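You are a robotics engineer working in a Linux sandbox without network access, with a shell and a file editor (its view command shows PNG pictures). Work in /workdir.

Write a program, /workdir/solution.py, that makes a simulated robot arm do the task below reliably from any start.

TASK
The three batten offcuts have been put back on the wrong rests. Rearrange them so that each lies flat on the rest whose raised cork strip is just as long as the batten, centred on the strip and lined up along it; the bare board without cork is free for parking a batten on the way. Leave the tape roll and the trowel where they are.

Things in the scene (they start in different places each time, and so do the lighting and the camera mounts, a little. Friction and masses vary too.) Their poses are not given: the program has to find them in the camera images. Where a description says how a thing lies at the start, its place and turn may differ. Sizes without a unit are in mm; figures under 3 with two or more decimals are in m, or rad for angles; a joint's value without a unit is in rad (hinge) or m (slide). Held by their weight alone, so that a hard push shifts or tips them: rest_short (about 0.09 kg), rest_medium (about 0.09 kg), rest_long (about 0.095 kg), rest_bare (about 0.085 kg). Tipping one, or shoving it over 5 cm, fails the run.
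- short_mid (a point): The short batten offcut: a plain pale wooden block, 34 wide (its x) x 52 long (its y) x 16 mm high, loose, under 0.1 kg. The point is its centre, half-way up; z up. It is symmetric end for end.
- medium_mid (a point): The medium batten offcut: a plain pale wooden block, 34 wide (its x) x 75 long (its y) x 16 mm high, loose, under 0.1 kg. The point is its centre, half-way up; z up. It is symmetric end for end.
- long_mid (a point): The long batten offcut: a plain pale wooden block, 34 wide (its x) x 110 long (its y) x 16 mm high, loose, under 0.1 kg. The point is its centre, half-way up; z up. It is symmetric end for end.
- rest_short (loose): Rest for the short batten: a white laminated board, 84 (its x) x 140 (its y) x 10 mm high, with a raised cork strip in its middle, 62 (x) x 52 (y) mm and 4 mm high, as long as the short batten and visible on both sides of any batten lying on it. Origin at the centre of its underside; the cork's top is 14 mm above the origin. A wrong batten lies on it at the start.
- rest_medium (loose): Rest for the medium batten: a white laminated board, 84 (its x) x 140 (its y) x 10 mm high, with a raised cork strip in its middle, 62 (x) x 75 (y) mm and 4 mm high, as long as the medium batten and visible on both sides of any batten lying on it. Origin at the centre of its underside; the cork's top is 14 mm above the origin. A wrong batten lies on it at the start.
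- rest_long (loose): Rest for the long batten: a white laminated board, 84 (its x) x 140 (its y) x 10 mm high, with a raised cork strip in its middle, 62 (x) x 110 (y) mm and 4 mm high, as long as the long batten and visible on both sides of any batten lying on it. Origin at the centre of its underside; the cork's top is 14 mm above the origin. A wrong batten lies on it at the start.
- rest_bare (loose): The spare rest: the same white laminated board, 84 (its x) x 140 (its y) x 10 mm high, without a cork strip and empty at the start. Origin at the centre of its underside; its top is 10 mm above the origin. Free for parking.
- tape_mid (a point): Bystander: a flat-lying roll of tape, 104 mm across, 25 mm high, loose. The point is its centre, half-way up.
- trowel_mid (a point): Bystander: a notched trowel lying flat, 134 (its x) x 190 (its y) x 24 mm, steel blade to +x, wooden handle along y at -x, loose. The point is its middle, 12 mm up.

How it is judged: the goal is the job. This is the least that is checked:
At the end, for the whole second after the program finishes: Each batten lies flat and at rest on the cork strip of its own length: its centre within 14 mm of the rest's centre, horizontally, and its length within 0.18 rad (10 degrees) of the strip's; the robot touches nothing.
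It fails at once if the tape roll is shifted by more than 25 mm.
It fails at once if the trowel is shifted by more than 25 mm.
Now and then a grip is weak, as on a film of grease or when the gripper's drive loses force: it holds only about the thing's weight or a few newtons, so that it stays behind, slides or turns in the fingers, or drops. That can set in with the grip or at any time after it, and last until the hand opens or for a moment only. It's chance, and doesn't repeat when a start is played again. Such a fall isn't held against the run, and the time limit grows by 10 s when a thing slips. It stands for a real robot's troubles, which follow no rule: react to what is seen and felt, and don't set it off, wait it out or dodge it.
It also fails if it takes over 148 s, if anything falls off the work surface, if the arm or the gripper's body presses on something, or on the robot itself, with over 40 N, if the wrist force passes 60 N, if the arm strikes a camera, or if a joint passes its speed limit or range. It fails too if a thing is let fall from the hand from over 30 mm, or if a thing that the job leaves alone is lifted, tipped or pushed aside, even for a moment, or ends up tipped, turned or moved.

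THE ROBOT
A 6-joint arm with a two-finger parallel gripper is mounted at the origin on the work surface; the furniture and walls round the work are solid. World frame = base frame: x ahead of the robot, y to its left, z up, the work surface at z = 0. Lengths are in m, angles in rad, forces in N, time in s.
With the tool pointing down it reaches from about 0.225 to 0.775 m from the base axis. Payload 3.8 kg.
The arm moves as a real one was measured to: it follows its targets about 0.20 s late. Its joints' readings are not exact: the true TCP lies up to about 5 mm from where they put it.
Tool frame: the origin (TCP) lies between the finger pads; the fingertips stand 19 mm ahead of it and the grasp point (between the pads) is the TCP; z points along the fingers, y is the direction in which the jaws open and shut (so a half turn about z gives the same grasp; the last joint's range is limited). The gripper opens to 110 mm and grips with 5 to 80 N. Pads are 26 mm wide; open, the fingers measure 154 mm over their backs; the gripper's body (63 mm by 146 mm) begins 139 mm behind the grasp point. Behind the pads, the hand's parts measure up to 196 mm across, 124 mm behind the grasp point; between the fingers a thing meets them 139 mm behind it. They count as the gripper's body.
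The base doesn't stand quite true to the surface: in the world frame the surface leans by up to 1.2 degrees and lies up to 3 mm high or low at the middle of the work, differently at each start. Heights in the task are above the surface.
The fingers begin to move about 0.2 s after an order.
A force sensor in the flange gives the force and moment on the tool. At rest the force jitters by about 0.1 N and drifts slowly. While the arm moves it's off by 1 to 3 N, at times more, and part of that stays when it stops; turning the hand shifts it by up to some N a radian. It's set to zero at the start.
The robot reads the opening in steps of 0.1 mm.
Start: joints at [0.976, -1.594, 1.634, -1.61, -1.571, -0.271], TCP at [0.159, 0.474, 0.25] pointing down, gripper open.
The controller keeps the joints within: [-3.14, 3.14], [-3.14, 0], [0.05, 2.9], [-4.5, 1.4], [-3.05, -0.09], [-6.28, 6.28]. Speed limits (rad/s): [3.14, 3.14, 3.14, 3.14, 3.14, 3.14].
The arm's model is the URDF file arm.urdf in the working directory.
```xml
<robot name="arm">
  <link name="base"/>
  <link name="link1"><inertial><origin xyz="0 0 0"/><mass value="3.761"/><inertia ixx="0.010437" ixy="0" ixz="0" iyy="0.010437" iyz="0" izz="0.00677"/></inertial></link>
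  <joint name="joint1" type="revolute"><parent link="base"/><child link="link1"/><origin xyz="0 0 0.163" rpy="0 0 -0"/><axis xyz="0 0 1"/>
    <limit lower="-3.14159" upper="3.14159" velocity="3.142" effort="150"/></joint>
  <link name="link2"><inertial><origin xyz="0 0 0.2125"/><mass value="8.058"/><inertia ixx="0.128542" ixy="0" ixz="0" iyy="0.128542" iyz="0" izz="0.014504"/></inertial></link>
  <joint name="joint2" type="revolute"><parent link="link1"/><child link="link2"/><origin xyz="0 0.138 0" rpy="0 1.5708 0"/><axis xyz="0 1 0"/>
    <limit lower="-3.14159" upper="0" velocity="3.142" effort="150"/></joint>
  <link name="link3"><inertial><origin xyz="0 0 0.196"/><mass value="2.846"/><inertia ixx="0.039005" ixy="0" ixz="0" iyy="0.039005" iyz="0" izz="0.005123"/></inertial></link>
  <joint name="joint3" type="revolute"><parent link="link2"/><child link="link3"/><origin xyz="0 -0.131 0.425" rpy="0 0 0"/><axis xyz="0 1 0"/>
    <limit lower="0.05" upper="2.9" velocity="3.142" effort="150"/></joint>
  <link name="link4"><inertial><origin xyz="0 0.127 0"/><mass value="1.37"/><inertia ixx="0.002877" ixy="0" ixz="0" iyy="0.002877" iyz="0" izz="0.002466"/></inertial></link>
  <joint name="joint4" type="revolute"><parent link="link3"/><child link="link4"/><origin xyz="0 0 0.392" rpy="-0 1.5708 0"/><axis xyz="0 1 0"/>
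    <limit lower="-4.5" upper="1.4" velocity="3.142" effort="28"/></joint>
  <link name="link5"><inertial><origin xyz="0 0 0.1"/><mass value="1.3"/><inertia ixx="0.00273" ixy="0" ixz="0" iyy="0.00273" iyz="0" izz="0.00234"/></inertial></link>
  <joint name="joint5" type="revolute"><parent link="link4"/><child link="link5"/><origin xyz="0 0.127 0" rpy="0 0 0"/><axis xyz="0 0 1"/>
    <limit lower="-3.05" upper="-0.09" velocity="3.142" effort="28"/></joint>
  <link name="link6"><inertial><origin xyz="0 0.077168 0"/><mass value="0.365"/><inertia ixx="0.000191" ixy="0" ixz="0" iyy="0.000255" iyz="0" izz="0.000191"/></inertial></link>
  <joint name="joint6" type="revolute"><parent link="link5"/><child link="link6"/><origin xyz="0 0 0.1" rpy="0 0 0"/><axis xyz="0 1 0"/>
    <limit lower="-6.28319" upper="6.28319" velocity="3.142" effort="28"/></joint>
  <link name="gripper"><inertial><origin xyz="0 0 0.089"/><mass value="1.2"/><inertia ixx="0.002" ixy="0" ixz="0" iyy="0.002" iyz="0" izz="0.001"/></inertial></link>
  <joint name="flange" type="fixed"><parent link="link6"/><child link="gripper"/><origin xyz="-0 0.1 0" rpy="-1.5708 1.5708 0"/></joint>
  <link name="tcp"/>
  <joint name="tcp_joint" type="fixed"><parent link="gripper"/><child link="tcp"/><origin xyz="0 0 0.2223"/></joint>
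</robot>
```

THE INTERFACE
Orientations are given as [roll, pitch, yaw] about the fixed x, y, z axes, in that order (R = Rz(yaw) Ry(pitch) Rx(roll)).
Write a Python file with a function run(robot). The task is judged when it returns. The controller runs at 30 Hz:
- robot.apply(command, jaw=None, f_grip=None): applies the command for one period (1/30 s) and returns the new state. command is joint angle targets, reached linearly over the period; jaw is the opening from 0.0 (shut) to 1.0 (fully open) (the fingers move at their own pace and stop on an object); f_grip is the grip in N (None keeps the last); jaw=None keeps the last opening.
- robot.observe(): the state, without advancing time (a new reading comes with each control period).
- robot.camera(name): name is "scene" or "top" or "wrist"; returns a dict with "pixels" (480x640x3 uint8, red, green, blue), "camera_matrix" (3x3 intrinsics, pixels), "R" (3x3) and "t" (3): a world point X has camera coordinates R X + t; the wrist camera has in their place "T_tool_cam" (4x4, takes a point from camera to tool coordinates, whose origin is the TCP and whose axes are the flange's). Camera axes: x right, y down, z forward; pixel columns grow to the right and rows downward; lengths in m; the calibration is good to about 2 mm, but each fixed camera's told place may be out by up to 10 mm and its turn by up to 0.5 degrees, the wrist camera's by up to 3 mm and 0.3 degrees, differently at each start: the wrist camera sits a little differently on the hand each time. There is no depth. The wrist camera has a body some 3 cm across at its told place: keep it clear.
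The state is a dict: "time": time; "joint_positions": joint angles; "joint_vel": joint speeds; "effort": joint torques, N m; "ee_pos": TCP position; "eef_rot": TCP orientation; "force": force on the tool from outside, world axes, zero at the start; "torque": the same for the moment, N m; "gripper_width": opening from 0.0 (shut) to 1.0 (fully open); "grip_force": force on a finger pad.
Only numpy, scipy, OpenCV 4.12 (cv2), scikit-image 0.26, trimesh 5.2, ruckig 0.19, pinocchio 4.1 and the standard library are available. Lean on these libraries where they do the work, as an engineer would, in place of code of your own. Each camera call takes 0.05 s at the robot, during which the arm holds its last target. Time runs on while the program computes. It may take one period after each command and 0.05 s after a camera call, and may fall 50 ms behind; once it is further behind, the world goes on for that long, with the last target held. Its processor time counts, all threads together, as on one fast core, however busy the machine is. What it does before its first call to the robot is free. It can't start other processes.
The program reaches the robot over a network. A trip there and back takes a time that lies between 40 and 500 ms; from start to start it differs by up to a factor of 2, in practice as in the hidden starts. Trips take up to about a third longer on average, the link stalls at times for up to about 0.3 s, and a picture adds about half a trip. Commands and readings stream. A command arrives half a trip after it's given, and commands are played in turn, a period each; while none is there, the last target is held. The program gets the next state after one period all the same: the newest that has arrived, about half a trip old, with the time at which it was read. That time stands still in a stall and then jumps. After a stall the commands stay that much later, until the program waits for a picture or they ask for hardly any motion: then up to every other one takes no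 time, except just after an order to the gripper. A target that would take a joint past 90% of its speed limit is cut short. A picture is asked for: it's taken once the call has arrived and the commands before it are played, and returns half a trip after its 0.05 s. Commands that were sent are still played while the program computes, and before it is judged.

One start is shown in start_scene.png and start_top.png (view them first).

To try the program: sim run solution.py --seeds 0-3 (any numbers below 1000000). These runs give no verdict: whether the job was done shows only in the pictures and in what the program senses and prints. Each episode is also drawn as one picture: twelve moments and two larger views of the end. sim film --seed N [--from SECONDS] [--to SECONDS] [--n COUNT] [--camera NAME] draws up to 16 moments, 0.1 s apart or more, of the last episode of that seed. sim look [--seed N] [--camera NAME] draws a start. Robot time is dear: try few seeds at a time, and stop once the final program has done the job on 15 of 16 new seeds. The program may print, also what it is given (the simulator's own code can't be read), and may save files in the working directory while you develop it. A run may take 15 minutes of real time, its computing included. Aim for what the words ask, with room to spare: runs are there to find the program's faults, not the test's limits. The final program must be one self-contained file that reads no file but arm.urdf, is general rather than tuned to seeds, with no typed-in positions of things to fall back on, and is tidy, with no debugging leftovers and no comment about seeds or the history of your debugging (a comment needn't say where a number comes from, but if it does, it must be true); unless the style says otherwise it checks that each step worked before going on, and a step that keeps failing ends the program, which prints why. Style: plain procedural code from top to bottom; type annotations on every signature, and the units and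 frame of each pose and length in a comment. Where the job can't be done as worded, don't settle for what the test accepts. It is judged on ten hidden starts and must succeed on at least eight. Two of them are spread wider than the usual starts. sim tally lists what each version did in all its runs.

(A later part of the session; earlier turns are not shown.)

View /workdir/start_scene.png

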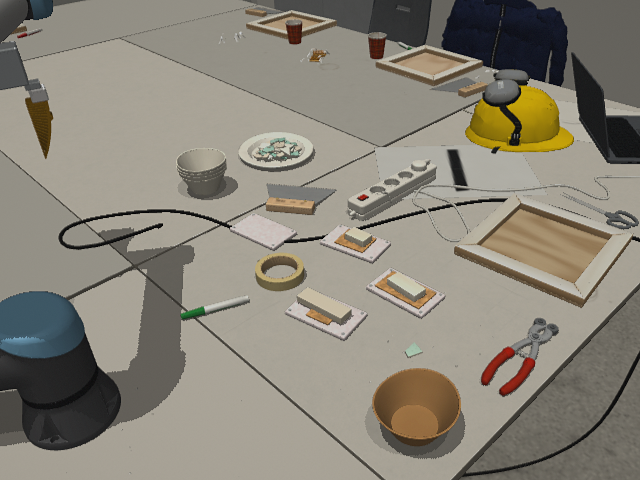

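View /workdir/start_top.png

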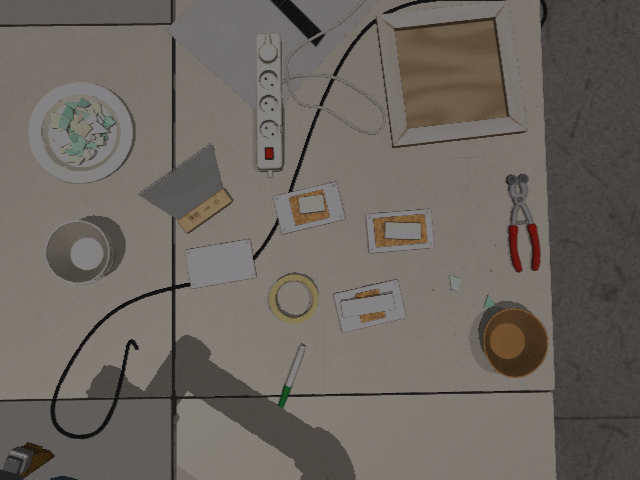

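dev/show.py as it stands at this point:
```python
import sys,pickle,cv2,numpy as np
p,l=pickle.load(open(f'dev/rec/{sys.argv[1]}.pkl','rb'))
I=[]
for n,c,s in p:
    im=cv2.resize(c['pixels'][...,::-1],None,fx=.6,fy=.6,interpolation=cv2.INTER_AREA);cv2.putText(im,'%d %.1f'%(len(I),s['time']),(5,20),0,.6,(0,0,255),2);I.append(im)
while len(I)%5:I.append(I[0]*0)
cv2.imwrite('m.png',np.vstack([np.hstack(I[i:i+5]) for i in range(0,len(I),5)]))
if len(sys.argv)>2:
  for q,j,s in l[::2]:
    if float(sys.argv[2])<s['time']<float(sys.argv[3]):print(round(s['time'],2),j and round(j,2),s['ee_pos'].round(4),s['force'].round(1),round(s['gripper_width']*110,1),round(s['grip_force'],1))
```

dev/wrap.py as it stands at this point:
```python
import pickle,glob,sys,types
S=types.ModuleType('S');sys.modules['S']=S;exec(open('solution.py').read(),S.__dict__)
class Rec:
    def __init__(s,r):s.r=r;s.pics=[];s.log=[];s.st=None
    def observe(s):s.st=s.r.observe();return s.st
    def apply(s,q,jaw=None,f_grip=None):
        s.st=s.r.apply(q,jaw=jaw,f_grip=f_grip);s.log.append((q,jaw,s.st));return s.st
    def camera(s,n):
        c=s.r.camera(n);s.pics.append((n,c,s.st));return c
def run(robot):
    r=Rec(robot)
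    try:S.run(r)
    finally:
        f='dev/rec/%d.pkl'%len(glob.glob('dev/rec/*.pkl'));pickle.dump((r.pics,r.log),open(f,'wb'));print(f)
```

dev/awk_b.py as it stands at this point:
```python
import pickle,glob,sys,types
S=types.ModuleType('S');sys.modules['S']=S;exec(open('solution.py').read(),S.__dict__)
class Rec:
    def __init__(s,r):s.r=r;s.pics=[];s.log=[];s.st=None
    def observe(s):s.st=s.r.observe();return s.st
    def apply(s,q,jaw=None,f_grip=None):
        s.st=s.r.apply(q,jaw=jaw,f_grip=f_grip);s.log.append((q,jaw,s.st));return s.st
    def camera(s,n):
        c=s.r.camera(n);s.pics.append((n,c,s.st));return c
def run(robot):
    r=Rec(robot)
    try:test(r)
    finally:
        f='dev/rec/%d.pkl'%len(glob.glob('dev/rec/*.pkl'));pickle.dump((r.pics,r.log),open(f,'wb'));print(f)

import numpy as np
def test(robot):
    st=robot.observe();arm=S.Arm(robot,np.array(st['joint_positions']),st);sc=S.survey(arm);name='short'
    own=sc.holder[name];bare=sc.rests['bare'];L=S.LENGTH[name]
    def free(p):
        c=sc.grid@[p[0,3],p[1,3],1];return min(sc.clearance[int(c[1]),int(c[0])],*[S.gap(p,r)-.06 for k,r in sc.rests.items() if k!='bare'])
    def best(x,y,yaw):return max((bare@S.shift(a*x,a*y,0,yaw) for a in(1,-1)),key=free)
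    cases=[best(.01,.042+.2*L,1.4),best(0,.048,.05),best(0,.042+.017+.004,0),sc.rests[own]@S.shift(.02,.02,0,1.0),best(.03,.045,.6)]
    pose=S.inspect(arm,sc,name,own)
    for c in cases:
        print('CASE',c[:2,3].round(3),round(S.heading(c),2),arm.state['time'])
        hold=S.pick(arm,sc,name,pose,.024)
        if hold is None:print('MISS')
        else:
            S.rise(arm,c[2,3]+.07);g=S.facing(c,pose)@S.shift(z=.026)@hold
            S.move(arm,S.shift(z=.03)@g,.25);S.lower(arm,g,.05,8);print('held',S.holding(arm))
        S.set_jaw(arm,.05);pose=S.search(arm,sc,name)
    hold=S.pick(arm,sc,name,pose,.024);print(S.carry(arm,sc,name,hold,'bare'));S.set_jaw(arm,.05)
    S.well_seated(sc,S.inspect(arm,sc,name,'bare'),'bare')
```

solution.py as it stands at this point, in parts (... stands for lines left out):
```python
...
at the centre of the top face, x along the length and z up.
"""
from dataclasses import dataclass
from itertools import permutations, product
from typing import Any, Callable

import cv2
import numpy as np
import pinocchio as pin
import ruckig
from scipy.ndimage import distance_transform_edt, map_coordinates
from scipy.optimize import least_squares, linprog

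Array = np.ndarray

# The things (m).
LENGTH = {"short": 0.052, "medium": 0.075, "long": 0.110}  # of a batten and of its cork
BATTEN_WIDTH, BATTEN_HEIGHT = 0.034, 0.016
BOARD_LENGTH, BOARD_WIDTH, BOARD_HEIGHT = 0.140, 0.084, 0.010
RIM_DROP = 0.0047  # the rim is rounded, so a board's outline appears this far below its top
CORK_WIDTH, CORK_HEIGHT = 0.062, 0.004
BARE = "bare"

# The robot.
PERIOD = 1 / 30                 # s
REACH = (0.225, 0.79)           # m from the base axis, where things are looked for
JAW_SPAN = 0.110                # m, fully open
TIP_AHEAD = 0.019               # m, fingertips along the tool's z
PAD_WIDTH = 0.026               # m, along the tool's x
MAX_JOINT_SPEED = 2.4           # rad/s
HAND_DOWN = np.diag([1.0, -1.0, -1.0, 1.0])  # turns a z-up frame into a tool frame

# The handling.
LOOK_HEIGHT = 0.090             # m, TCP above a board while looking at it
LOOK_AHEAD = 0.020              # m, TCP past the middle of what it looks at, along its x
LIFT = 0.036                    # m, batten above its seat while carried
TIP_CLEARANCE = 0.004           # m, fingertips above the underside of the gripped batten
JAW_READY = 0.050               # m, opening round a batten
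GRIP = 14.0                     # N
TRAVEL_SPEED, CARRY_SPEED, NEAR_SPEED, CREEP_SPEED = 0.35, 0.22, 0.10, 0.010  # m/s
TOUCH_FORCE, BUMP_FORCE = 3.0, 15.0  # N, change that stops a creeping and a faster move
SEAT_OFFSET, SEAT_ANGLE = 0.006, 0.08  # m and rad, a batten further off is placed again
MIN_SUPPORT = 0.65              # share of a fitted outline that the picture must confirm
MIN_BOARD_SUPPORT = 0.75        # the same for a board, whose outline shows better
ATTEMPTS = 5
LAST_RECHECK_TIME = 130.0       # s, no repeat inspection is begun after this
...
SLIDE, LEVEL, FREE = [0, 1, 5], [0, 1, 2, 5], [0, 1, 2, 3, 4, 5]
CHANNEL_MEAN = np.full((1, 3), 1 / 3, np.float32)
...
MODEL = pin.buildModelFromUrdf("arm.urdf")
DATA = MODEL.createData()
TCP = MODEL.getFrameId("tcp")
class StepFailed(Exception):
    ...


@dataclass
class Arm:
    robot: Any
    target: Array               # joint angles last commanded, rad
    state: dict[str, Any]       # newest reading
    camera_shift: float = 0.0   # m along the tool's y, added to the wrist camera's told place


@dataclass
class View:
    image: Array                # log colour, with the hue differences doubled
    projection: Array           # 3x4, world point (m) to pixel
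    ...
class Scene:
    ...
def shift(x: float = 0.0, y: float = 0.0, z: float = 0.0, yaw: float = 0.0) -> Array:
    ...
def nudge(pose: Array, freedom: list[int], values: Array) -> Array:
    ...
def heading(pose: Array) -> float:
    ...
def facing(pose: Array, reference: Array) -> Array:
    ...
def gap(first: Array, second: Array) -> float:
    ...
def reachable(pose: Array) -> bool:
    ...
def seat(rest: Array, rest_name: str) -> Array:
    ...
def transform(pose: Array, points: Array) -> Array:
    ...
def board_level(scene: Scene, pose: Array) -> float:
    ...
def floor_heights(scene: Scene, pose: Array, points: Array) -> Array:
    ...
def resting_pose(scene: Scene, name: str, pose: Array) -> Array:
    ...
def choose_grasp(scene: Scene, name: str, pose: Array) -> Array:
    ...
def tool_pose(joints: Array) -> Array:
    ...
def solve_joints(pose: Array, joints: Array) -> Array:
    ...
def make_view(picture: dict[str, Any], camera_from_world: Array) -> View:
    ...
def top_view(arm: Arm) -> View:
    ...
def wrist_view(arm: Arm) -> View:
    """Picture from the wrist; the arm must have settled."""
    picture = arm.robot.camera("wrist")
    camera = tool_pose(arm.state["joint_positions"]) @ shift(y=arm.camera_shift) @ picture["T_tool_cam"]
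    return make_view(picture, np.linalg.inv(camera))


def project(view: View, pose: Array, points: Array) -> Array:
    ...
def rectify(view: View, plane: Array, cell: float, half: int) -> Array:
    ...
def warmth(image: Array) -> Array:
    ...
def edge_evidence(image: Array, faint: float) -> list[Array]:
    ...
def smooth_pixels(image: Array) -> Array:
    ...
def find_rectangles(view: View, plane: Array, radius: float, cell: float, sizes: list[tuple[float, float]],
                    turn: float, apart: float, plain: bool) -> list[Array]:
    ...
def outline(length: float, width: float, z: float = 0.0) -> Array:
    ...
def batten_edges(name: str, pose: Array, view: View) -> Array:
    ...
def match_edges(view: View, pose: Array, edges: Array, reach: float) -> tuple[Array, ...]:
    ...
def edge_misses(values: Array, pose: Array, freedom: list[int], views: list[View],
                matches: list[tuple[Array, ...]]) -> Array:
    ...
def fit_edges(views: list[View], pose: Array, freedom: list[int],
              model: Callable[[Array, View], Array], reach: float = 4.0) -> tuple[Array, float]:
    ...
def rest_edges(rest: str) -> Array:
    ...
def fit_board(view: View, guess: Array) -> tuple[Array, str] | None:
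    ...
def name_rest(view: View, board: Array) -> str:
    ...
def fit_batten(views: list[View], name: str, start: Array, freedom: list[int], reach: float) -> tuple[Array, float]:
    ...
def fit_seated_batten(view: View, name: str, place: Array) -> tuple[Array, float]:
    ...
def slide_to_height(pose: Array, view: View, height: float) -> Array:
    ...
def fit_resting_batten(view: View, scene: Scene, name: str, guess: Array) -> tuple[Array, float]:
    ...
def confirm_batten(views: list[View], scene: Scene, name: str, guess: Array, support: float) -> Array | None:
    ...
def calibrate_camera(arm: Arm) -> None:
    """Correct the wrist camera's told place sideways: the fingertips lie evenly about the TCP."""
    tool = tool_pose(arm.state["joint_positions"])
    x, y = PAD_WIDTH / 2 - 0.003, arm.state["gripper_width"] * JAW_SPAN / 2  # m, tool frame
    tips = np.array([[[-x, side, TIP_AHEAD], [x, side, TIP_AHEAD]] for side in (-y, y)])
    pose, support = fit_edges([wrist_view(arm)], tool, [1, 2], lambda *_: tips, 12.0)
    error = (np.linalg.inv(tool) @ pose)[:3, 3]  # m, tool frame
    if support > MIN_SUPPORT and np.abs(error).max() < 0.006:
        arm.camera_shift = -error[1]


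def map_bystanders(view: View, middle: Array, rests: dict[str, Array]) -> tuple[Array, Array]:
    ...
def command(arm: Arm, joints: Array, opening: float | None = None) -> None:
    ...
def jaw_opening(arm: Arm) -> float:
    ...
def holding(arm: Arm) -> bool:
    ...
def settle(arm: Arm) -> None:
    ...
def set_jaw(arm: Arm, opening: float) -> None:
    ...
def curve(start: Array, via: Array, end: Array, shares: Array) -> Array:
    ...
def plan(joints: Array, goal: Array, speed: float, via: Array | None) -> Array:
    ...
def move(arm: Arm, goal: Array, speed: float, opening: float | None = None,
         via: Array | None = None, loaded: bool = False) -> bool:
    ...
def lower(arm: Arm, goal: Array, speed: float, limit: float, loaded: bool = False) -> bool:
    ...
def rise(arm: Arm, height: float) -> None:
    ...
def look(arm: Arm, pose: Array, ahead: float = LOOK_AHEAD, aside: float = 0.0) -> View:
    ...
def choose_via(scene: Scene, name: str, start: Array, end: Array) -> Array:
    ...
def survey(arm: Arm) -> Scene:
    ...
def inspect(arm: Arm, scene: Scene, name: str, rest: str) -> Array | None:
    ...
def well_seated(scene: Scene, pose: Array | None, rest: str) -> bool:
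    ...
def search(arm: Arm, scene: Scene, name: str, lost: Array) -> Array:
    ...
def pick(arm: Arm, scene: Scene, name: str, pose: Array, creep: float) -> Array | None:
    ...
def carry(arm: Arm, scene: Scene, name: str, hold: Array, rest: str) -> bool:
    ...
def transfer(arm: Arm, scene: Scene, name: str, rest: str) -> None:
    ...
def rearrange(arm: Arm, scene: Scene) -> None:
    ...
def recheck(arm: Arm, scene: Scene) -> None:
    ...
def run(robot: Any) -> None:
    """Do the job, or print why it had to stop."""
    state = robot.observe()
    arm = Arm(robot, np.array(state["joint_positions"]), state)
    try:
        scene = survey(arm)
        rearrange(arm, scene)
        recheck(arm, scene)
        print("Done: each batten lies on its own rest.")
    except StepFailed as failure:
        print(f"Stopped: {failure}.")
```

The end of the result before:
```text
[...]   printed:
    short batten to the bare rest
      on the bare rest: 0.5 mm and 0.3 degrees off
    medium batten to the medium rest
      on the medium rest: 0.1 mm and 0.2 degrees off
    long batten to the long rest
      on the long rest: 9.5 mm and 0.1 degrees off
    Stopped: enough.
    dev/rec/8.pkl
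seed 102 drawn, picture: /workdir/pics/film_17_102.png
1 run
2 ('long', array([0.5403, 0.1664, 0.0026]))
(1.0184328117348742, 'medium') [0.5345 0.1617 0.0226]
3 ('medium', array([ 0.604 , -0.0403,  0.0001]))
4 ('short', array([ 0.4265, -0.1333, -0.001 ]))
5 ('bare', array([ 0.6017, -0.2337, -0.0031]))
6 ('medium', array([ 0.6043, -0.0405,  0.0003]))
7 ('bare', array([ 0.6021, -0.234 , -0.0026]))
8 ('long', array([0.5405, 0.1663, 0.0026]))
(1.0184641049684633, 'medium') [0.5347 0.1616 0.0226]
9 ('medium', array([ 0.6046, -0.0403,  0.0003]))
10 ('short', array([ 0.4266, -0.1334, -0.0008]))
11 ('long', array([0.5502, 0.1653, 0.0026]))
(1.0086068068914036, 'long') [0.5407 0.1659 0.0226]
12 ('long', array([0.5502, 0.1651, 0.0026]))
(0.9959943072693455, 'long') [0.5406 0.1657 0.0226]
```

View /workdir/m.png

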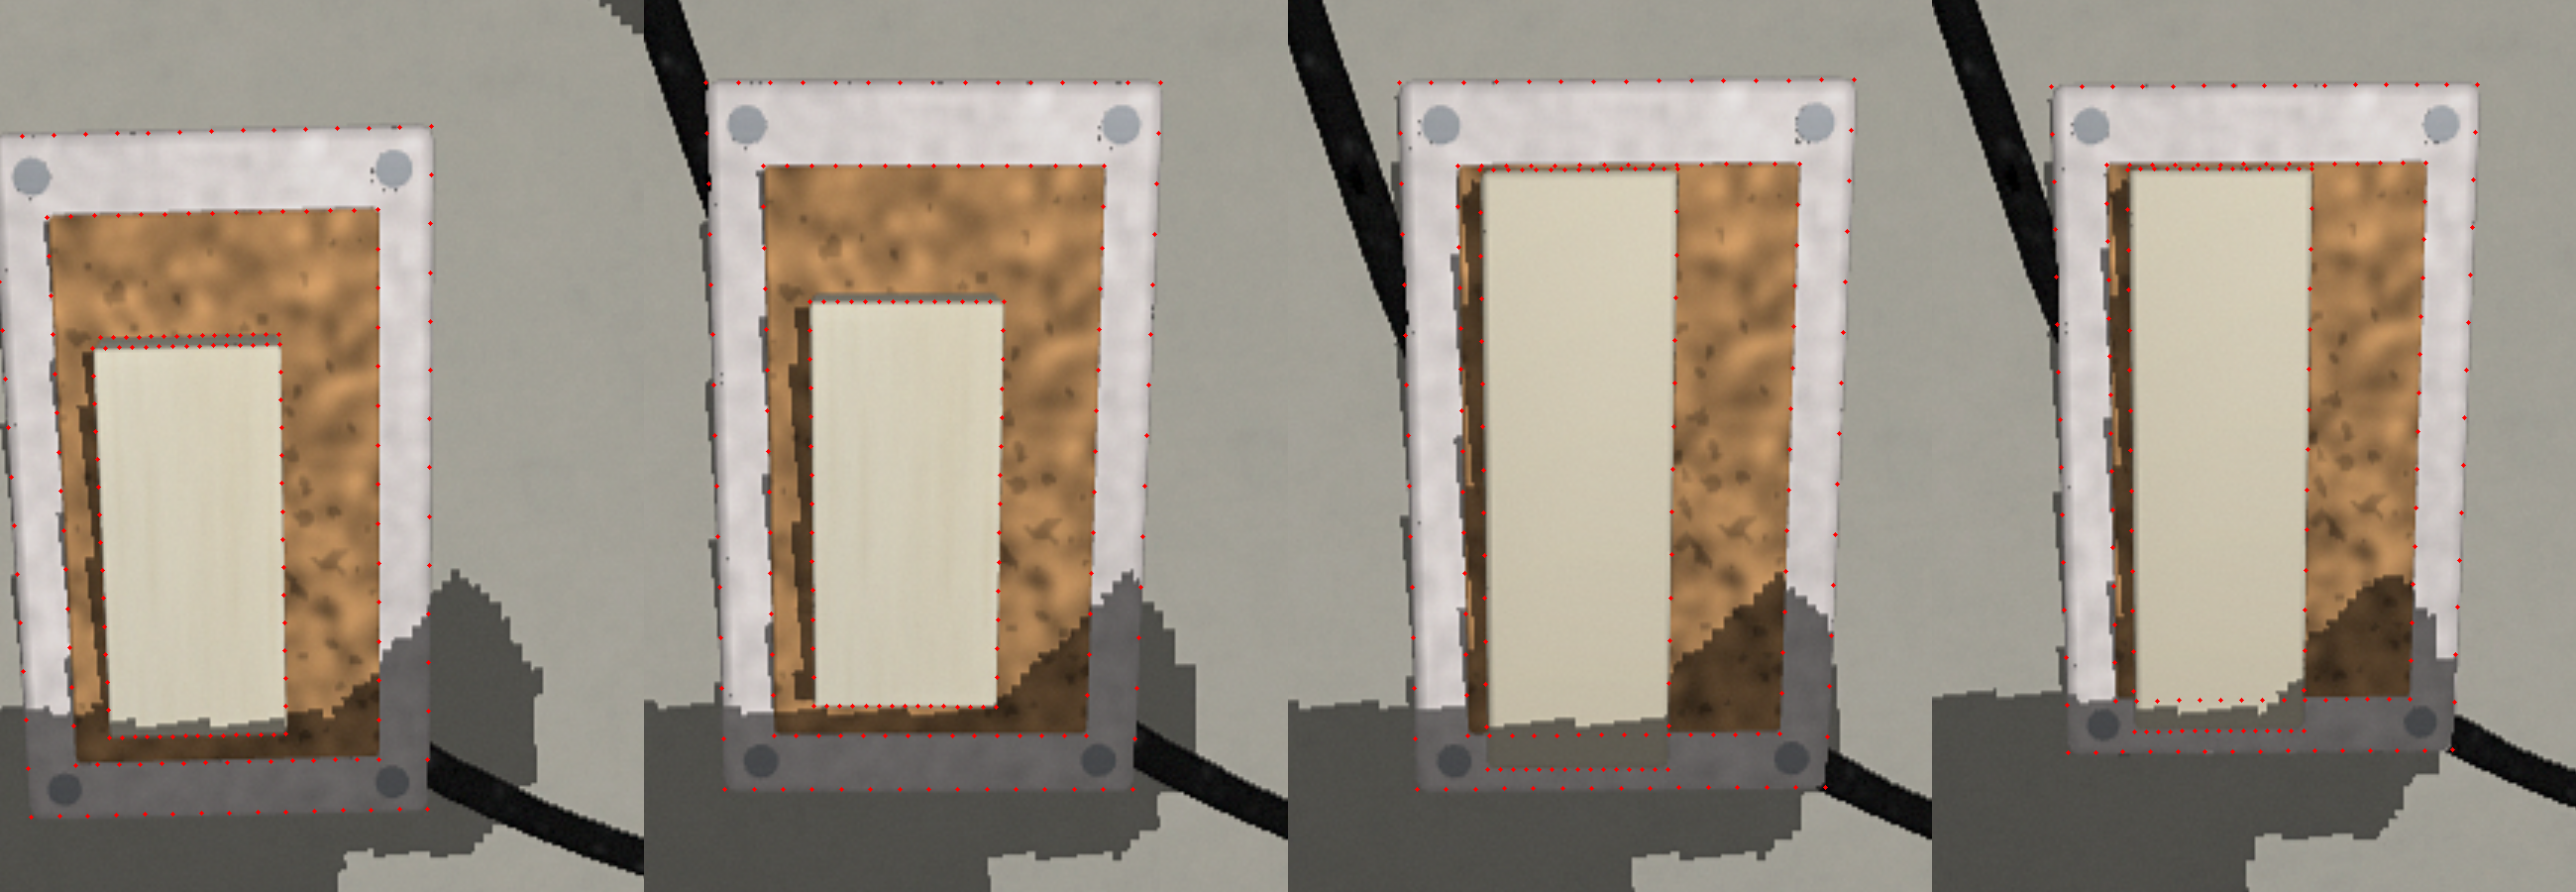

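```bash
cd /workdir; python dev/show.py 8 31.5 35 ; cat > dev/t9.py <<'E'
import sys,pickle,time;sys.path.insert(0,'.')
from solution import *
np.set_printoptions(precision=4,suppress=True,linewidth=200)
for r,seed in zip(range(9),(24,20,15,2,3,6,3,3,102)):
    p,l=pickle.load(open(f'dev/rec/{r}.pkl','rb'));o=[]
    for n,c,s in p[1:8]:
        y=s['gripper_width']*.055
        tips=np.array([[[-.01,k,.019],[.01,k,.019]] for k in(-y,y)])
        P,su=fit_edges([make_view(c,np.linalg.inv(c['T_tool_cam']))],np.eye(4),[1,2],lambda *_:tips,12.);o.append(P[2,3]*1e3)
    w=[s['gripper_width']*110 for q,j,s in l if s['grip_force']>13]
    print(seed,np.round(o,1),np.median(w).round(2))
E
python dev/t9.py
```

```text
31.57 None [0.5354 0.1615 0.0395] [ 0.3  0.3 -0.1] 50.0 0.0
31.63 None [0.5354 0.1615 0.0389] [ 0.1 -0.1  0. ] 50.0 0.0
31.69 None [0.5354 0.1615 0.0383] [-0.2 -0.   0.2] 50.0 0.0
31.77 None [0.5354 0.1615 0.0375] [-0.  -0.2 -0.1] 50.0 0.0
31.83 None [0.5354 0.1615 0.0369] [-0.3 -0.5  0. ] 50.0 0.0
31.89 None [0.5354 0.1615 0.0363] [ 0.  -0.5 -0. ] 50.0 0.0
31.97 None [0.5354 0.1615 0.0356] [ 0.1 -0.1  0.4] 50.0 0.0
32.03 None [0.5354 0.1615 0.0349] [ 0.2 -0.1 -0.2] 50.0 0.0
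32.1 None [0.5354 0.1615 0.0342] [-0.1  0.3 -0.2] 50.0 0.0
32.17 None [0.5354 0.1615 0.0336] [-0.3 -0.2 -0. ] 50.0 0.0
32.23 None [0.5354 0.1615 0.0329] [-0.  -0.1  0.3] 50.0 0.0
32.3 None [0.5354 0.1615 0.0323] [-0.5  0.1  0. ] 50.0 0.0
32.37 None [0.5354 0.1615 0.0316] [-0.   0.1 -0.3] 50.0 0.0
32.43 None [0.5354 0.1615 0.0309] [-0.2 -0.6 -0.7] 50.0 0.0
32.5 None [0.5354 0.1615 0.0304] [-0.3 -0.2 -0.7] 50.0 0.0
32.57 None [0.5354 0.1615 0.03  ] [-0.6 -0.3 -0.3] 50.0 0.0
32.63 None [0.5354 0.1615 0.0298] [-0.7 -0.3 -0.2] 50.0 0.1
32.7 0.0 [0.5354 0.1615 0.0298] [-0.5 -0.2  0. ] 50.0 0.2
32.77 0.0 [0.5354 0.1615 0.0297] [-0.4 -0.2 -0. ] 50.0 0.2
32.83 0.0 [0.5354 0.1615 0.0297] [-0.2 -0.1  0.2] 50.0 0.2
32.9 0.0 [0.5354 0.1615 0.0297] [-0.3 -0.   0.3] 50.0 0.2
32.97 0.0 [0.5354 0.1615 0.0297] [-0.4 -0.1  0.2] 50.0 0.2
33.03 0.0 [0.5354 0.1615 0.0297] [-1.7 -0.1  0.2] 48.4 0.6
33.09 0.0 [0.5354 0.1615 0.0296] [-4.5  0.4  0.6] 33.1 5.7
33.17 0.0 [0.5354 0.1615 0.0296] [-0.1 -0.1 -0.2] 32.4 14.1
33.23 None [0.5354 0.1615 0.0296] [-0.2 -0.1 -0.2] 32.4 14.1
33.3 None [0.5354 0.1615 0.0296] [-0.4  0.1  0. ] 32.4 14.1
33.37 None [0.5354 0.1615 0.0296] [-0.2 -0.2 -0.3] 32.4 14.1
33.43 None [0.5354 0.1615 0.0296] [-0.4 -0.1 -0.4] 32.4 14.1
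33.5 None [0.5354 0.1615 0.0297] [-0.3  0.  -1. ] 32.4 14.0
33.57 None [0.5353 0.1615 0.0302] [-0.4  0.3 -1. ] 32.4 14.0
33.63 None [0.5352 0.1615 0.0318] [-0.  -0.3 -1.5] 32.4 14.0
33.7 None [0.5352 0.1615 0.0349] [-0.3 -0.8 -1.9] 32.4 14.0
33.77 None [0.5353 0.1615 0.0394] [-0.5 -0.3 -1.3] 32.4 14.0
33.83 None [0.5354 0.1615 0.0448] [-0.3  0.6 -1.4] 32.4 14.0
33.9 None [0.5354 0.1615 0.0504] [-0.1 -0.  -0.6] 32.4 14.0
33.97 None [0.5355 0.1615 0.0552] [ 0.4 -0.6 -0.6] 32.4 14.0
34.03 None [0.5355 0.1615 0.0586] [-0.3 -0.5 -0.9] 32.4 14.0
34.1 None [0.5355 0.1615 0.0607] [-0.  -0.7 -0.2] 32.4 14.0
34.17 None [0.5356 0.1613 0.0618] [-0.4  0.3 -0.2] 32.4 14.0
34.23 None [0.5362 0.1606 0.0624] [-0.3  0.1 -1. ] 32.4 14.0
34.3 None [0.5378 0.1586 0.0627] [-0.3  1.3 -0.7] 32.4 14.0
34.37 None [0.5408 0.155  0.0629] [-0.4  1.2 -0.7] 32.4 14.0
34.43 None [0.5452 0.1495 0.063 ] [-0.4  1.  -0.7] 32.4 14.0
34.5 None [0.5508 0.1419 0.063 ] [-0.3  1.1 -0.2] 32.4 14.0
34.57 None [0.5573 0.1327 0.0631] [0.2 1.1 0.6] 32.4 14.0
34.62 None [0.563  0.1237 0.0631] [-0.3  0.1 -0.8] 32.4 14.0
34.7 None [0.5703 0.1113 0.0631] [-0.1  0.4 -1.4] 32.4 14.0
34.76 None [0.5756 0.1012 0.0631] [ 0.7 -0.2 -0.6] 32.4 14.0
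34.83 None [0.5819 0.0877 0.0631] [ 0.6 -0.2 -0.9] 32.4 14.0
34.9 None [0.5869 0.0754 0.0632] [ 0.6  0.2 -1.4] 32.4 14.0
34.97 None [0.5913 0.0629 0.0631] [-0.1 -0.  -1.9] 32.4 14.0
24 [ 0.2  0.   0.  -0.  -0.   0.  -0. ] 31.78
20 [-1.6 -1.9 -1.9 -1.9 -1.9 -1.9 -1.9] 31.78
15 [-2.5 -0.1 -2.6 -2.6 -2.6 -2.6 -2.6] 31.58
2 [-0.2 -0.4 -0.4 -0.4 -0.5 -0.5 -0.4] 31.88
3 [-2.  -2.1 -2.2 -2.2 -2.2 -2.2 -2.1] 31.88
6 [-3.  -2.1 -3.  -3.1 -3.  -3.  -3. ] 32.09
3 [-2.  -2.1 -2.2 -2.2 -2.2 -2.2 -2.1] 31.98
3 [-2.  -2.1 -2.2 -2.2 -2.1 -2.2 -2.2] 31.88
102 [2.  1.7 1.7 1.7 1.7 1.7 1.7] 32.39
```

```bash
cd /workdir; python - <<'E'
s=open('solution.py').read()
def R(a,b):
    global s
    assert s.count(a)==1,a
    s=s.replace(a,b)
R("PAD_WIDTH = 0.026 ","TIP_SEEN = 0.0167               # m, where the wrist camera sees them when its heights agree with touch\nPAD_WIDTH = 0.026 ")
R("TIP_CLEARANCE = 0.004 ","TIP_CLEARANCE = 0.005 ")
R("    camera_shift: float = 0.0   # m along the tool's y, added to the wrist camera's told place","    camera_shift: Array         # added to the wrist camera's told place, m, tool frame")
R("shift(y=arm.camera_shift)","shift(*arm.camera_shift)")
R("arm.camera_shift = -error[1]","arm.camera_shift = -error")
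R("told place sideways: the fingertips lie evenly about the TCP.","told place, sideways and in height, by looking at the fingertips.")
R("[[[-x, side, TIP_AHEAD], [x, side, TIP_AHEAD]]","[[[-x, side, TIP_SEEN], [x, side, TIP_SEEN]]")
R("np.abs(error).max() < 0.006","np.abs(error).max() < 0.007")
R('np.array(state["joint_positions"]), state)','np.array(state["joint_positions"]), state, np.zeros(3))')
open('solution.py','w').write(s)
w=open('dev/wrap.py').read()
open('dev/touch.py','w').write(w.replace("try:S.run(r)","try:test(r)")+'''
import numpy as np
def test(robot):
    st=robot.observe();arm=S.Arm(robot,np.array(st['joint_positions']),st,np.zeros(3));sc=S.survey(arm);print(arm.camera_shift)
    g=sc.rests['bare']@S.shift(z=.019)@S.HAND_DOWN
    S.move(arm,S.shift(z=.05)@g,.3,.05);S.move(arm,S.shift(z=.005)@g,.1);S.settle(arm);n=len(robot.log);f=arm.state['force'][2]
    S.lower(arm,S.shift(z=-.005)@g,.003,3)
    print('touch minus vision, mm',[round(1e3*(s['ee_pos'][2]-g[2,3]),1) for q,j,s in robot.log[n:] if s['force'][2]-f>1.2][:1])
''')
E
sim run dev/touch.py --seeds 102; sim run dev/touch.py --seeds 24
```

```text
seed 102: ran (17.59 s, 1.53 s of it while the program computed)
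  peaks (forces smoothed over 0.04 s; joint_speed as a share of its limit): {'wrist_N': 8.08, 'joint_speed': 0.31}
  printed:
    [-0.         -0.00066636 -0.00425665]
    touch minus vision, mm [np.float64(0.9)]
    dev/rec/9.pkl
seed 102 drawn, picture: /workdir/pics/film_18_102.png
1 run
seed 24: ran (19.07 s, 1.55 s of it while the program computed)
  peaks (forces smoothed over 0.04 s; joint_speed as a share of its limit): {'wrist_N': 9.89, 'joint_speed': 0.26}
  printed:
    [-0.         -0.00297105 -0.00247953]
    touch minus vision, mm [np.float64(2.3)]
    dev/rec/10.pkl
seed 24 drawn, picture: /workdir/pics/film_19_24.png
1 run
```

```bash
cd /workdir; sed -i 's/^TIP_SEEN = 0.0167  /TIP_SEEN = 0.016   /; s/np.abs(error).max() < 0.007/np.abs(error).max() < 0.008/' solution.py; grep -n TIP_SEEN solution.py; sim run solution.py --seeds 200-205 | grep -v "^  printed"
```

```text
37:TIP_SEEN = 0.016                # m, where the wrist camera sees them when its heights agree with touch
464:    tips = np.array([[[-x, side, TIP_SEEN], [x, side, TIP_SEEN]] for side in (-y, y)])
seed 200: ran (77.47 s, 3.23 s of it while the program computed)
  peaks (forces smoothed over 0.04 s; joint_speed as a share of its limit): {'wrist_N': 1.61, 'joint_speed': 0.29}
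    medium batten to the bare rest
      on the bare rest: 0.6 mm and 0.2 degrees off
    long batten to the long rest
      on the long rest: 0.4 mm and 0.6 degrees off
    short batten to the short rest
      on the short rest: 0.2 mm and 0.3 degrees off
    medium batten to the medium rest
      on the medium rest: 0.3 mm and 0.2 degrees off
      on the short rest: 0.1 mm and 0.3 degrees off
      on the long rest: 0.3 mm and 0.6 degrees off
    Done: each batten lies on its own rest.
seed 201: ran (82.65 s, 3.28 s of it while the program computed)
  peaks (forces smoothed over 0.04 s; joint_speed as a share of its limit): {'wrist_N': 17.17, 'joint_speed': 0.31}
    medium batten to the bare rest
      on the bare rest: 1.3 mm and 0.1 degrees off
    long batten to the long rest
      on the long rest: 1.1 mm and 0.4 degrees off
    short batten to the short rest
      on the short rest: 0.9 mm and 0.5 degrees off
    medium batten to the medium rest
      on the medium rest: 1.1 mm and 0.0 degrees off
      on the long rest: 1.2 mm and 0.4 degrees off
      on the short rest: 1.1 mm and 0.1 degrees off
    Done: each batten lies on its own rest.
seed 202: ran (81.14 s, 3.19 s of it while the program computed)
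  peaks (forces smoothed over 0.04 s; joint_speed as a share of its limit): {'wrist_N': 1.06, 'joint_speed': 0.33}
    short batten to the bare rest
      on the bare rest: 0.4 mm and 0.6 degrees off
    medium batten to the medium rest
      on the medium rest: 0.6 mm and 0.1 degrees off
    long batten to the long rest
      on the long rest: 0.6 mm and 0.3 degrees off
    short batten to the short rest
      on the short rest: 0.3 mm and 0.4 degrees off
      on the medium rest: 0.7 mm and 0.1 degrees off
      on the long rest: 0.6 mm and 0.3 degrees off
    Done: each batten lies on its own rest.
seed 203: ran (78.52 s, 3.2 s of it while the program computed)
  peaks (forces smoothed over 0.04 s; joint_speed as a share of its limit): {'wrist_N': 1.9, 'joint_speed': 0.41}
    long batten to the bare rest
      on the bare rest: 0.3 mm and 0.1 degrees off
    short batten to the short rest
      on the short rest: 0.2 mm and 0.1 degrees off
    medium batten to the medium rest
      on the medium rest: 0.3 mm and 0.1 degrees off
    long batten to the long rest
      on the long rest: 0.4 mm and 0.0 degrees off
      on the short rest: 0.2 mm and 0.2 degrees off
      on the medium rest: 0.4 mm and 0.2 degrees off
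    Done: each batten lies on its own rest.
seed 204: ran (75.46 s, 3.21 s of it while the program computed)
  peaks (forces smoothed over 0.04 s; joint_speed as a share of its limit): {'wrist_N': 1.33, 'joint_speed': 0.29}
    short batten to the bare rest
      on the bare rest: 0.6 mm and 0.2 degrees off
    medium batten to the medium rest
      on the medium rest: 0.4 mm and 0.1 degrees off
    long batten to the long rest
      on the long rest: 0.2 mm and 0.2 degrees off
    short batten to the short rest
      on the short rest: 0.1 mm and 0.3 degrees off
      on the long rest: 0.2 mm and 0.2 degrees off
      on the medium rest: 0.3 mm and 0.1 degrees off
    Done: each batten lies on its own rest.
seed 205: ran (94.56 s, 3.58 s of it while the program computed)
  peaks (forces smoothed over 0.04 s; joint_speed as a share of its limit): {'wrist_N': 2.09, 'joint_speed': 0.47}
    short batten to the bare rest
      on the bare rest: 0.3 mm and 0.3 degrees off
    medium batten to the medium rest
      the batten slipped out
      on the medium rest: 0.5 mm and 0.0 degrees off
    long batten to the long rest
      on the long rest: 1.0 mm and 0.1 degrees off
    short batten to the short rest
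      on the short rest: 0.5 mm and 0.1 degrees off
      on the long rest: 1.0 mm and 0.1 degrees off
      on the medium rest: 0.5 mm and 0.0 degrees off
    Done: each batten lies on its own rest.
seed 200 drawn, picture: /workdir/pics/film_25_200.png
seed 201 drawn, picture: /workdir/pics/film_25_201.png
seed 202 drawn, picture: /workdir/pics/film_25_202.png
seed 203 drawn, picture: /workdir/pics/film_25_203.png
seed 204 drawn, picture: /workdir/pics/film_25_204.png
seed 205 drawn, picture: /workdir/pics/film_25_205.png
6 run
```

```bash
cd /workdir; sim run solution.py --seeds 206-215 | grep -v -e "^  printed" -e "batten to the"
```

```text
seed 206: ran (84.98 s, 3.26 s of it while the program computed)
  peaks (forces smoothed over 0.04 s; joint_speed as a share of its limit): {'wrist_N': 4.01, 'joint_speed': 0.42}
      on the bare rest: 0.6 mm and 0.1 degrees off
      on the long rest: 0.3 mm and 0.2 degrees off
      on the short rest: 0.2 mm and 0.0 degrees off
      on the medium rest: 0.5 mm and 0.1 degrees off
      on the long rest: 0.4 mm and 0.2 degrees off
      on the short rest: 0.2 mm and 0.1 degrees off
    Done: each batten lies on its own rest.
seed 207: ran (79.63 s, 3.2 s of it while the program computed)
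  peaks (forces smoothed over 0.04 s; joint_speed as a share of its limit): {'wrist_N': 23.37, 'joint_speed': 0.33}
      on the bare rest: 0.9 mm and 0.3 degrees off
      on the medium rest: 0.5 mm and 0.1 degrees off
      on the long rest: 0.5 mm and 0.0 degrees off
      on the short rest: 0.4 mm and 0.2 degrees off
      on the medium rest: 0.5 mm and 0.1 degrees off
      on the long rest: 0.4 mm and 0.0 degrees off
    Done: each batten lies on its own rest.
seed 208: ran (81.97 s, 3.12 s of it while the program computed)
  peaks (forces smoothed over 0.04 s; joint_speed as a share of its limit): {'wrist_N': 2.32, 'joint_speed': 0.35}
      on the bare rest: 0.4 mm and 0.2 degrees off
      on the short rest: 0.4 mm and 0.3 degrees off
      on the medium rest: 0.5 mm and 0.0 degrees off
      on the long rest: 0.8 mm and 0.2 degrees off
      on the medium rest: 0.6 mm and 0.0 degrees off
      on the short rest: 0.4 mm and 0.3 degrees off
    Done: each batten lies on its own rest.
seed 209: ran (97.77 s, 4.23 s of it while the program computed)
  peaks (forces smoothed over 0.04 s; joint_speed as a share of its limit): {'wrist_N': 17.96, 'joint_speed': 0.45}
      on the bare rest: 2.2 mm and 0.4 degrees off
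      on the long rest: 0.8 mm and 0.1 degrees off
      the batten slipped out
      on the short rest: 1.0 mm and 0.1 degrees off
      on the medium rest: 1.3 mm and 0.4 degrees off
      on the long rest: 0.8 mm and 0.1 degrees off
      on the short rest: 1.0 mm and 0.1 degrees off
    Done: each batten lies on its own rest.
seed 210: ran (81.88 s, 3.26 s of it while the program computed)
  peaks (forces smoothed over 0.04 s; joint_speed as a share of its limit): {'wrist_N': 1.9, 'joint_speed': 0.29}
      on the bare rest: 0.3 mm and 0.1 degrees off
      on the short rest: 0.6 mm and 0.0 degrees off
      on the medium rest: 0.3 mm and 0.1 degrees off
      on the long rest: 0.7 mm and 0.5 degrees off
      on the medium rest: 0.3 mm and 0.1 degrees off
      on the short rest: 0.5 mm and 0.1 degrees off
    Done: each batten lies on its own rest.
seed 211: ran (98.87 s, 3.86 s of it while the program computed)
  peaks (forces smoothed over 0.04 s; joint_speed as a share of its limit): {'wrist_N': 2.16, 'joint_speed': 0.31}
      on the bare rest: 0.7 mm and 0.3 degrees off
      on the medium rest: 0.8 mm and 0.1 degrees off
      the batten slipped out
      on the long rest: 0.7 mm and 0.1 degrees off
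      the batten slipped out
      on the short rest: 0.4 mm and 0.1 degrees off
      on the medium rest: 0.7 mm and 0.0 degrees off
      on the long rest: 0.7 mm and 0.1 degrees off
    Done: each batten lies on its own rest.
seed 212: ran (74.15 s, 3.16 s of it while the program computed)
  peaks (forces smoothed over 0.04 s; joint_speed as a share of its limit): {'wrist_N': 3.41, 'joint_speed': 0.35}
      on the bare rest: 0.9 mm and 0.3 degrees off
      on the long rest: 0.3 mm and 0.1 degrees off
      on the short rest: 0.2 mm and 0.4 degrees off
      on the medium rest: 0.5 mm and 0.2 degrees off
      on the short rest: 0.2 mm and 0.4 degrees off
      on the long rest: 0.1 mm and 0.1 degrees off
    Done: each batten lies on its own rest.
seed 213: ran (100.38 s, 4.18 s of it while the program computed)
  peaks (forces smoothed over 0.04 s; joint_speed as a share of its limit): {'wrist_N': 1.33, 'joint_speed': 0.39}
      the batten slipped out
      on the bare rest: 1.0 mm and 0.2 degrees off
      the batten slipped out
      on the long rest: 1.9 mm and 0.0 degrees off
      on the short rest: 0.4 mm and 0.1 degrees off
      on the medium rest: 0.4 mm and 0.2 degrees off
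      on the long rest: 2.0 mm and 0.0 degrees off
      on the short rest: 0.4 mm and 0.0 degrees off
    Done: each batten lies on its own rest.
seed 214: ran (81.58 s, 3.35 s of it while the program computed)
  peaks (forces smoothed over 0.04 s; joint_speed as a share of its limit): {'wrist_N': 24.09, 'joint_speed': 0.41}
      on the bare rest: 0.9 mm and 0.2 degrees off
      on the long rest: 0.5 mm and 0.1 degrees off
      on the short rest: 0.5 mm and 0.0 degrees off
      on the medium rest: 0.4 mm and 0.2 degrees off
      on the short rest: 0.6 mm and 0.3 degrees off
      on the long rest: 0.6 mm and 0.0 degrees off
    Done: each batten lies on its own rest.
seed 215: ran (77.05 s, 3.15 s of it while the program computed)
  peaks (forces smoothed over 0.04 s; joint_speed as a share of its limit): {'wrist_N': 1.29, 'joint_speed': 0.36}
      on the bare rest: 0.3 mm and 0.1 degrees off
      on the long rest: 0.4 mm and 0.3 degrees off
      on the short rest: 0.4 mm and 0.4 degrees off
      on the medium rest: 0.7 mm and 0.3 degrees off
      on the short rest: 0.4 mm and 0.4 degrees off
      on the long rest: 0.4 mm and 0.4 degrees off
    Done: each batten lies on its own rest.
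seed 206 drawn, picture: /workdir/pics/film_35_206.png
seed 207 drawn, picture: /workdir/pics/film_35_207.png
seed 208 drawn, picture: /workdir/pics/film_35_208.png
seed 209 drawn, picture: /workdir/pics/film_35_209.png
seed 210 drawn, picture: /workdir/pics/film_35_210.png
seed 211 drawn, picture: /workdir/pics/film_35_211.png
seed 212 drawn, picture: /workdir/pics/film_35_212.png
seed 213 drawn, picture: /workdir/pics/film_35_213.png
seed 214 drawn, picture: /workdir/pics/film_35_214.png
seed 215 drawn, picture: /workdir/pics/film_35_215.png
10 run
```

```bash
cd /workdir; python - <<'E'
import cv2,glob,numpy as np,subprocess
I=[]
for s in range(200,216):
    f=cv2.imread(glob.glob(f'pics/film_*_{s}.png')[0]);end=cv2.resize(f[675:,600:],(640,480))
    st=cv2.imread(subprocess.check_output(['sim','look','--seed',str(s),'--camera','top'],text=True).split()[-1])
    a=np.hstack([np.clip(st[130:390,120:500]*1.5,0,255).astype('uint8'),end[130:390,120:500],cv2.resize(f[675:,150:450],(173,260))]);cv2.putText(a,str(s),(5,20),0,.7,(0,0,255),2);I.append(a)
cv2.imwrite('m.png',np.vstack([np.hstack(I[i:i+2]) for i in range(0,16,2)]))
E
sim tally; sim film --seed 209 --from 44 --to 66 --n 12
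```

View /workdir/m.png

```text
version 1, dev/probe.py: 1 runs, on seeds 1; peak wrist force 3 N, highest fall 0 mm, largest shift of a thing to be left alone 0 mm
version 2, dev/probe2.py: 3 runs, on seeds 6,20,24; peak wrist force 45 N, highest fall 0 mm, largest shift of a thing to be left alone 0 mm
version 3, dev/wrap.py: 5 runs, on seeds 2-3,15,20,24; peak wrist force 32 N, highest fall 2 mm, largest shift of a thing to be left alone 0 mm
version 4, dev/awk_a.py: 1 runs, on seeds 6; peak wrist force 2 N, highest fall 7 mm, largest shift of a thing to be left alone 1 mm
version 5, dev/awk_b.py: 2 runs, on seeds 3; peak wrist force 13 N, highest fall 10 mm, largest shift of a thing to be left alone 0 mm
version 6, solution.py: 4 runs, on seeds 100-103; peak wrist force 21 N, highest fall 1 mm, largest shift of a thing to be left alone 1 mm
version 7, dev/wrap_short.py: 1 runs, on seeds 102; peak wrist force 5 N, highest fall 0 mm, largest shift of a thing to be left alone 0 mm
version 8, dev/touch.py: 2 runs, on seeds 24,102; peak wrist force 10 N, highest fall 0 mm, largest shift of a thing to be left alone 0 mm
version 9, solution.py as it stands: 16 runs, on seeds 200-215; peak wrist force 24 N, highest fall 0 mm, largest shift of a thing to be left alone 0 mm
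picture: /workdir/pics/part_1_209.png
```

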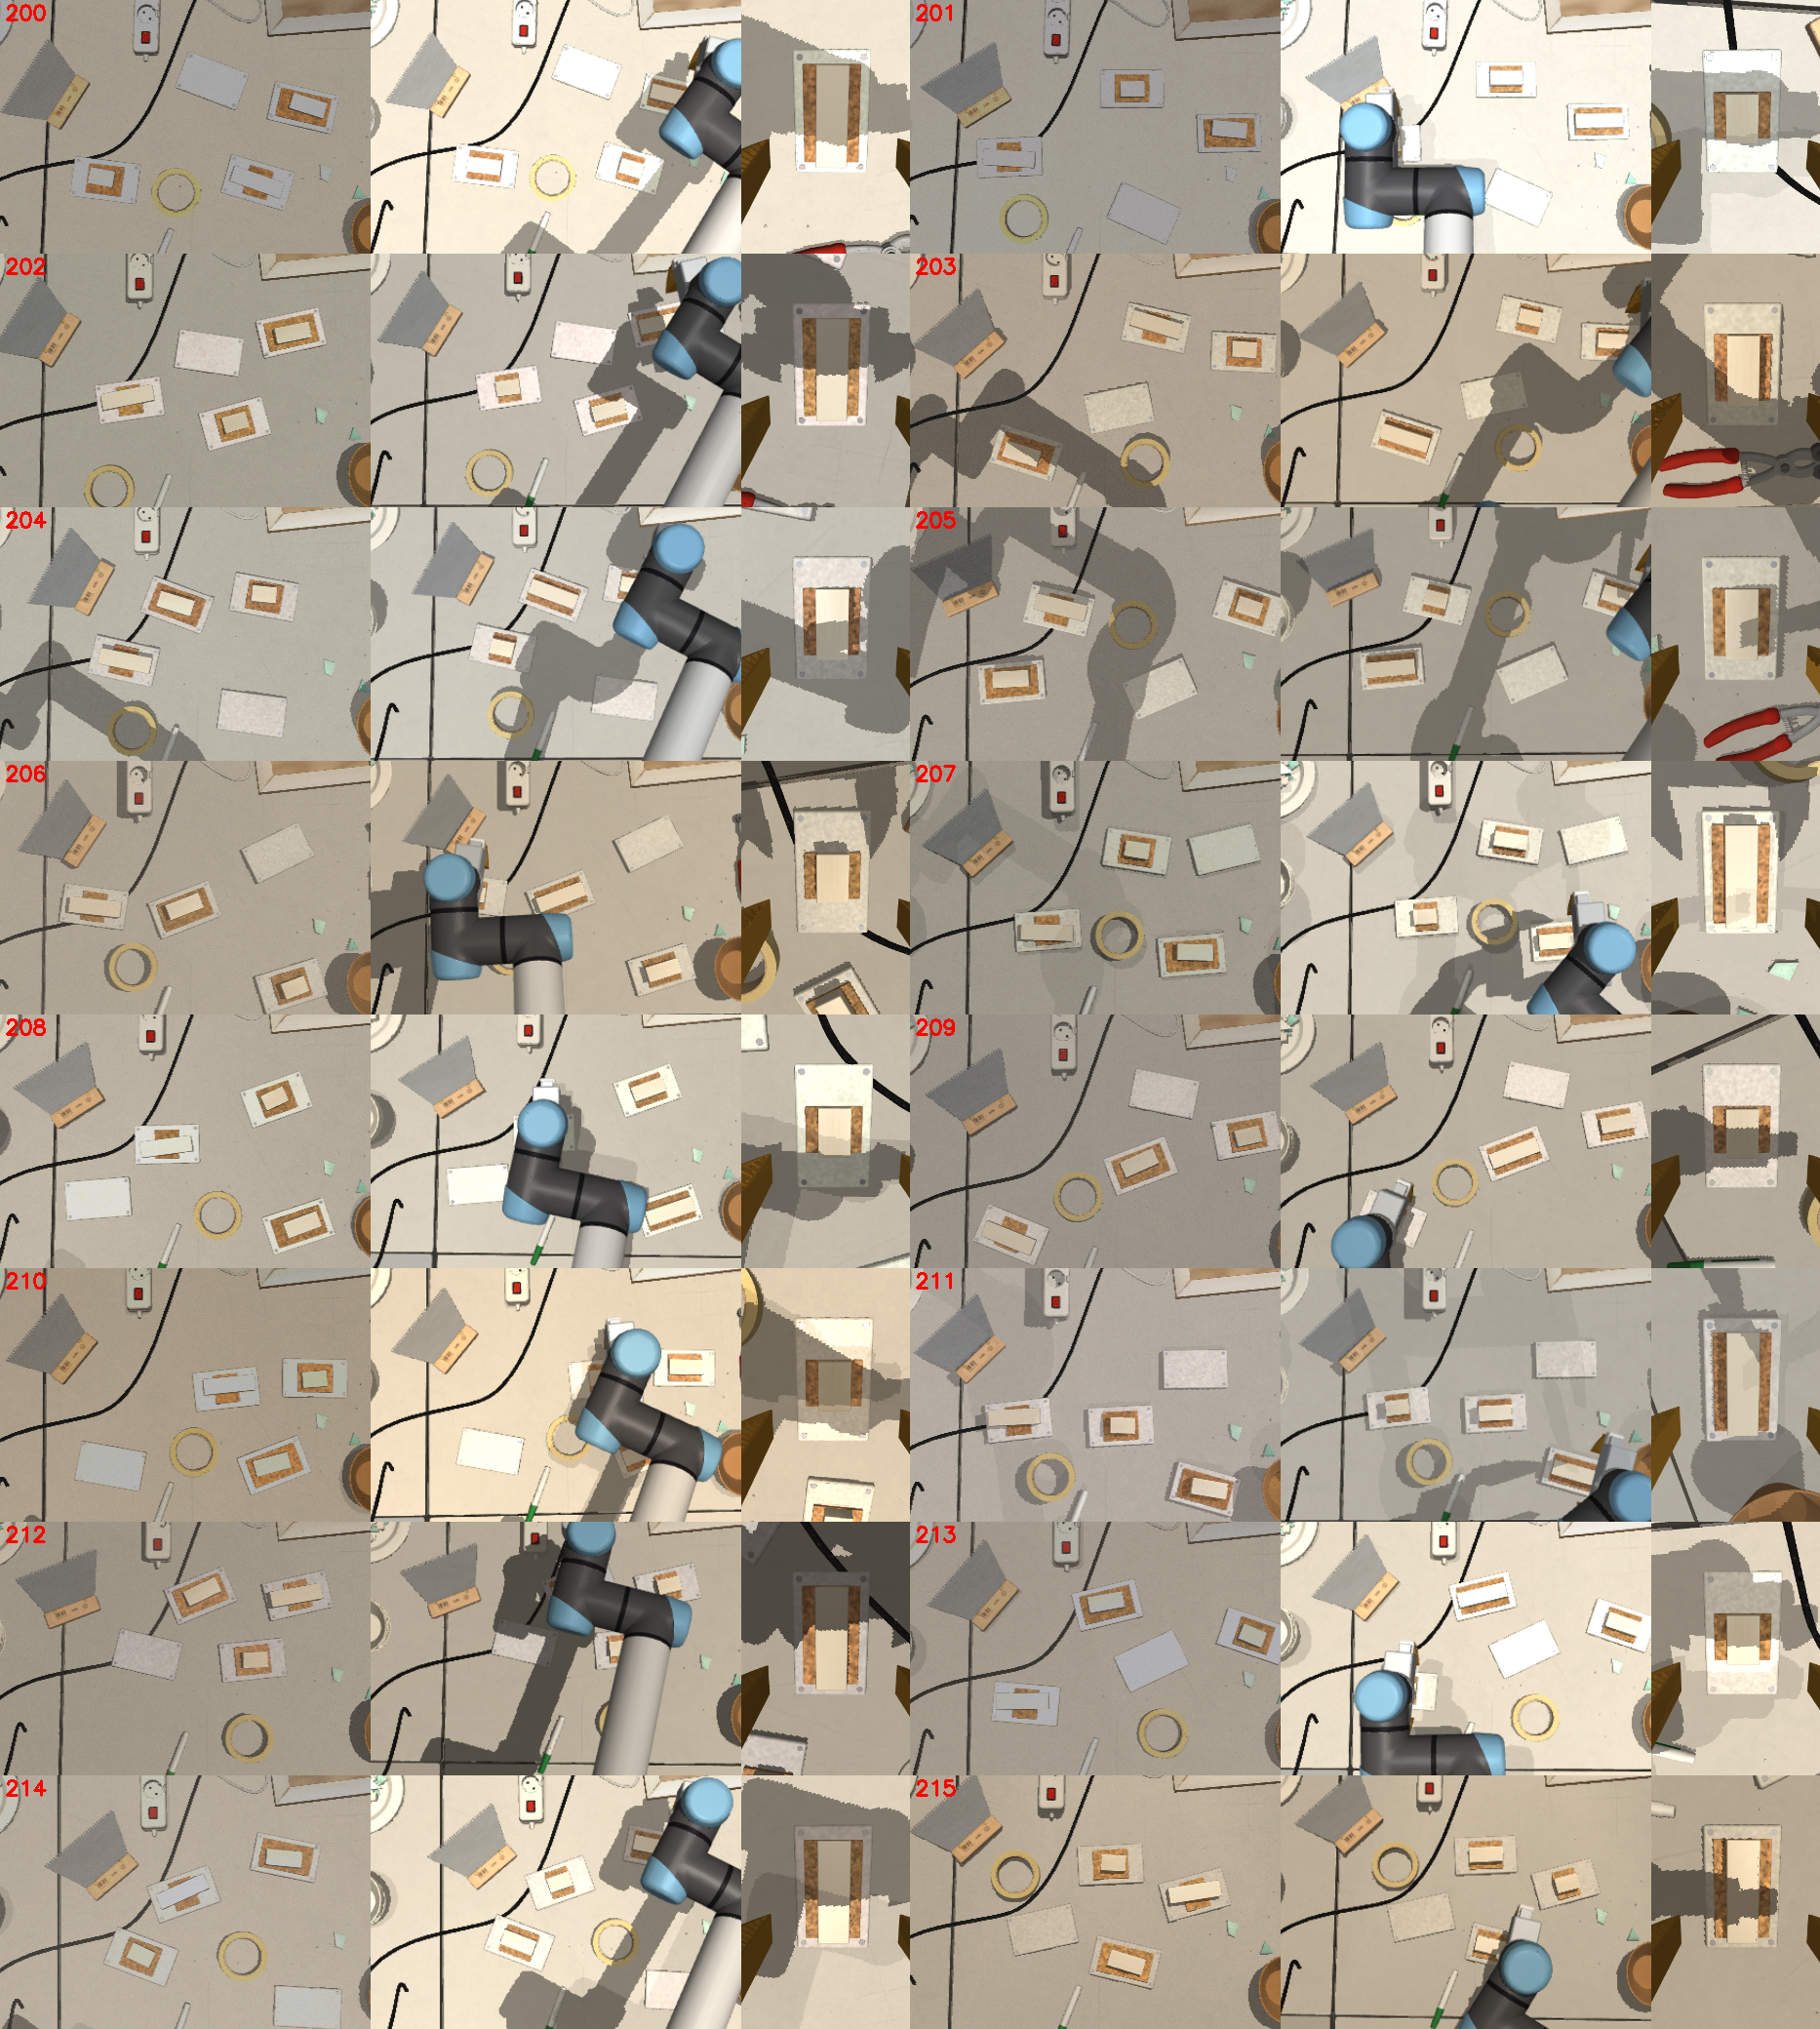

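```bash
cd /workdir; python - <<'E'
import ast,re
s=open('solution.py').read();t=ast.parse(s)
for f in ast.walk(t):
    if isinstance(f,ast.FunctionDef) and(f.returns is None or any(a.annotation is None for a in f.args.args)):print('unannotated',f.name)
names=[n.name for n in t.body if isinstance(n,(ast.FunctionDef,ast.ClassDef))]+re.findall(r'\b[A-Z][A-Z_]{2,}\b',s)
print('unused',{n for n in names if len(re.findall(r'\b'+n+r'\b',s))<2});print(re.findall(r'(?i)seed|debug|open\(',s),len(s.splitlines()))
E
```

```text
unused {'WARP_INVERSE_MAP', 'MORPH_OPEN', 'run'}
[] 794
```

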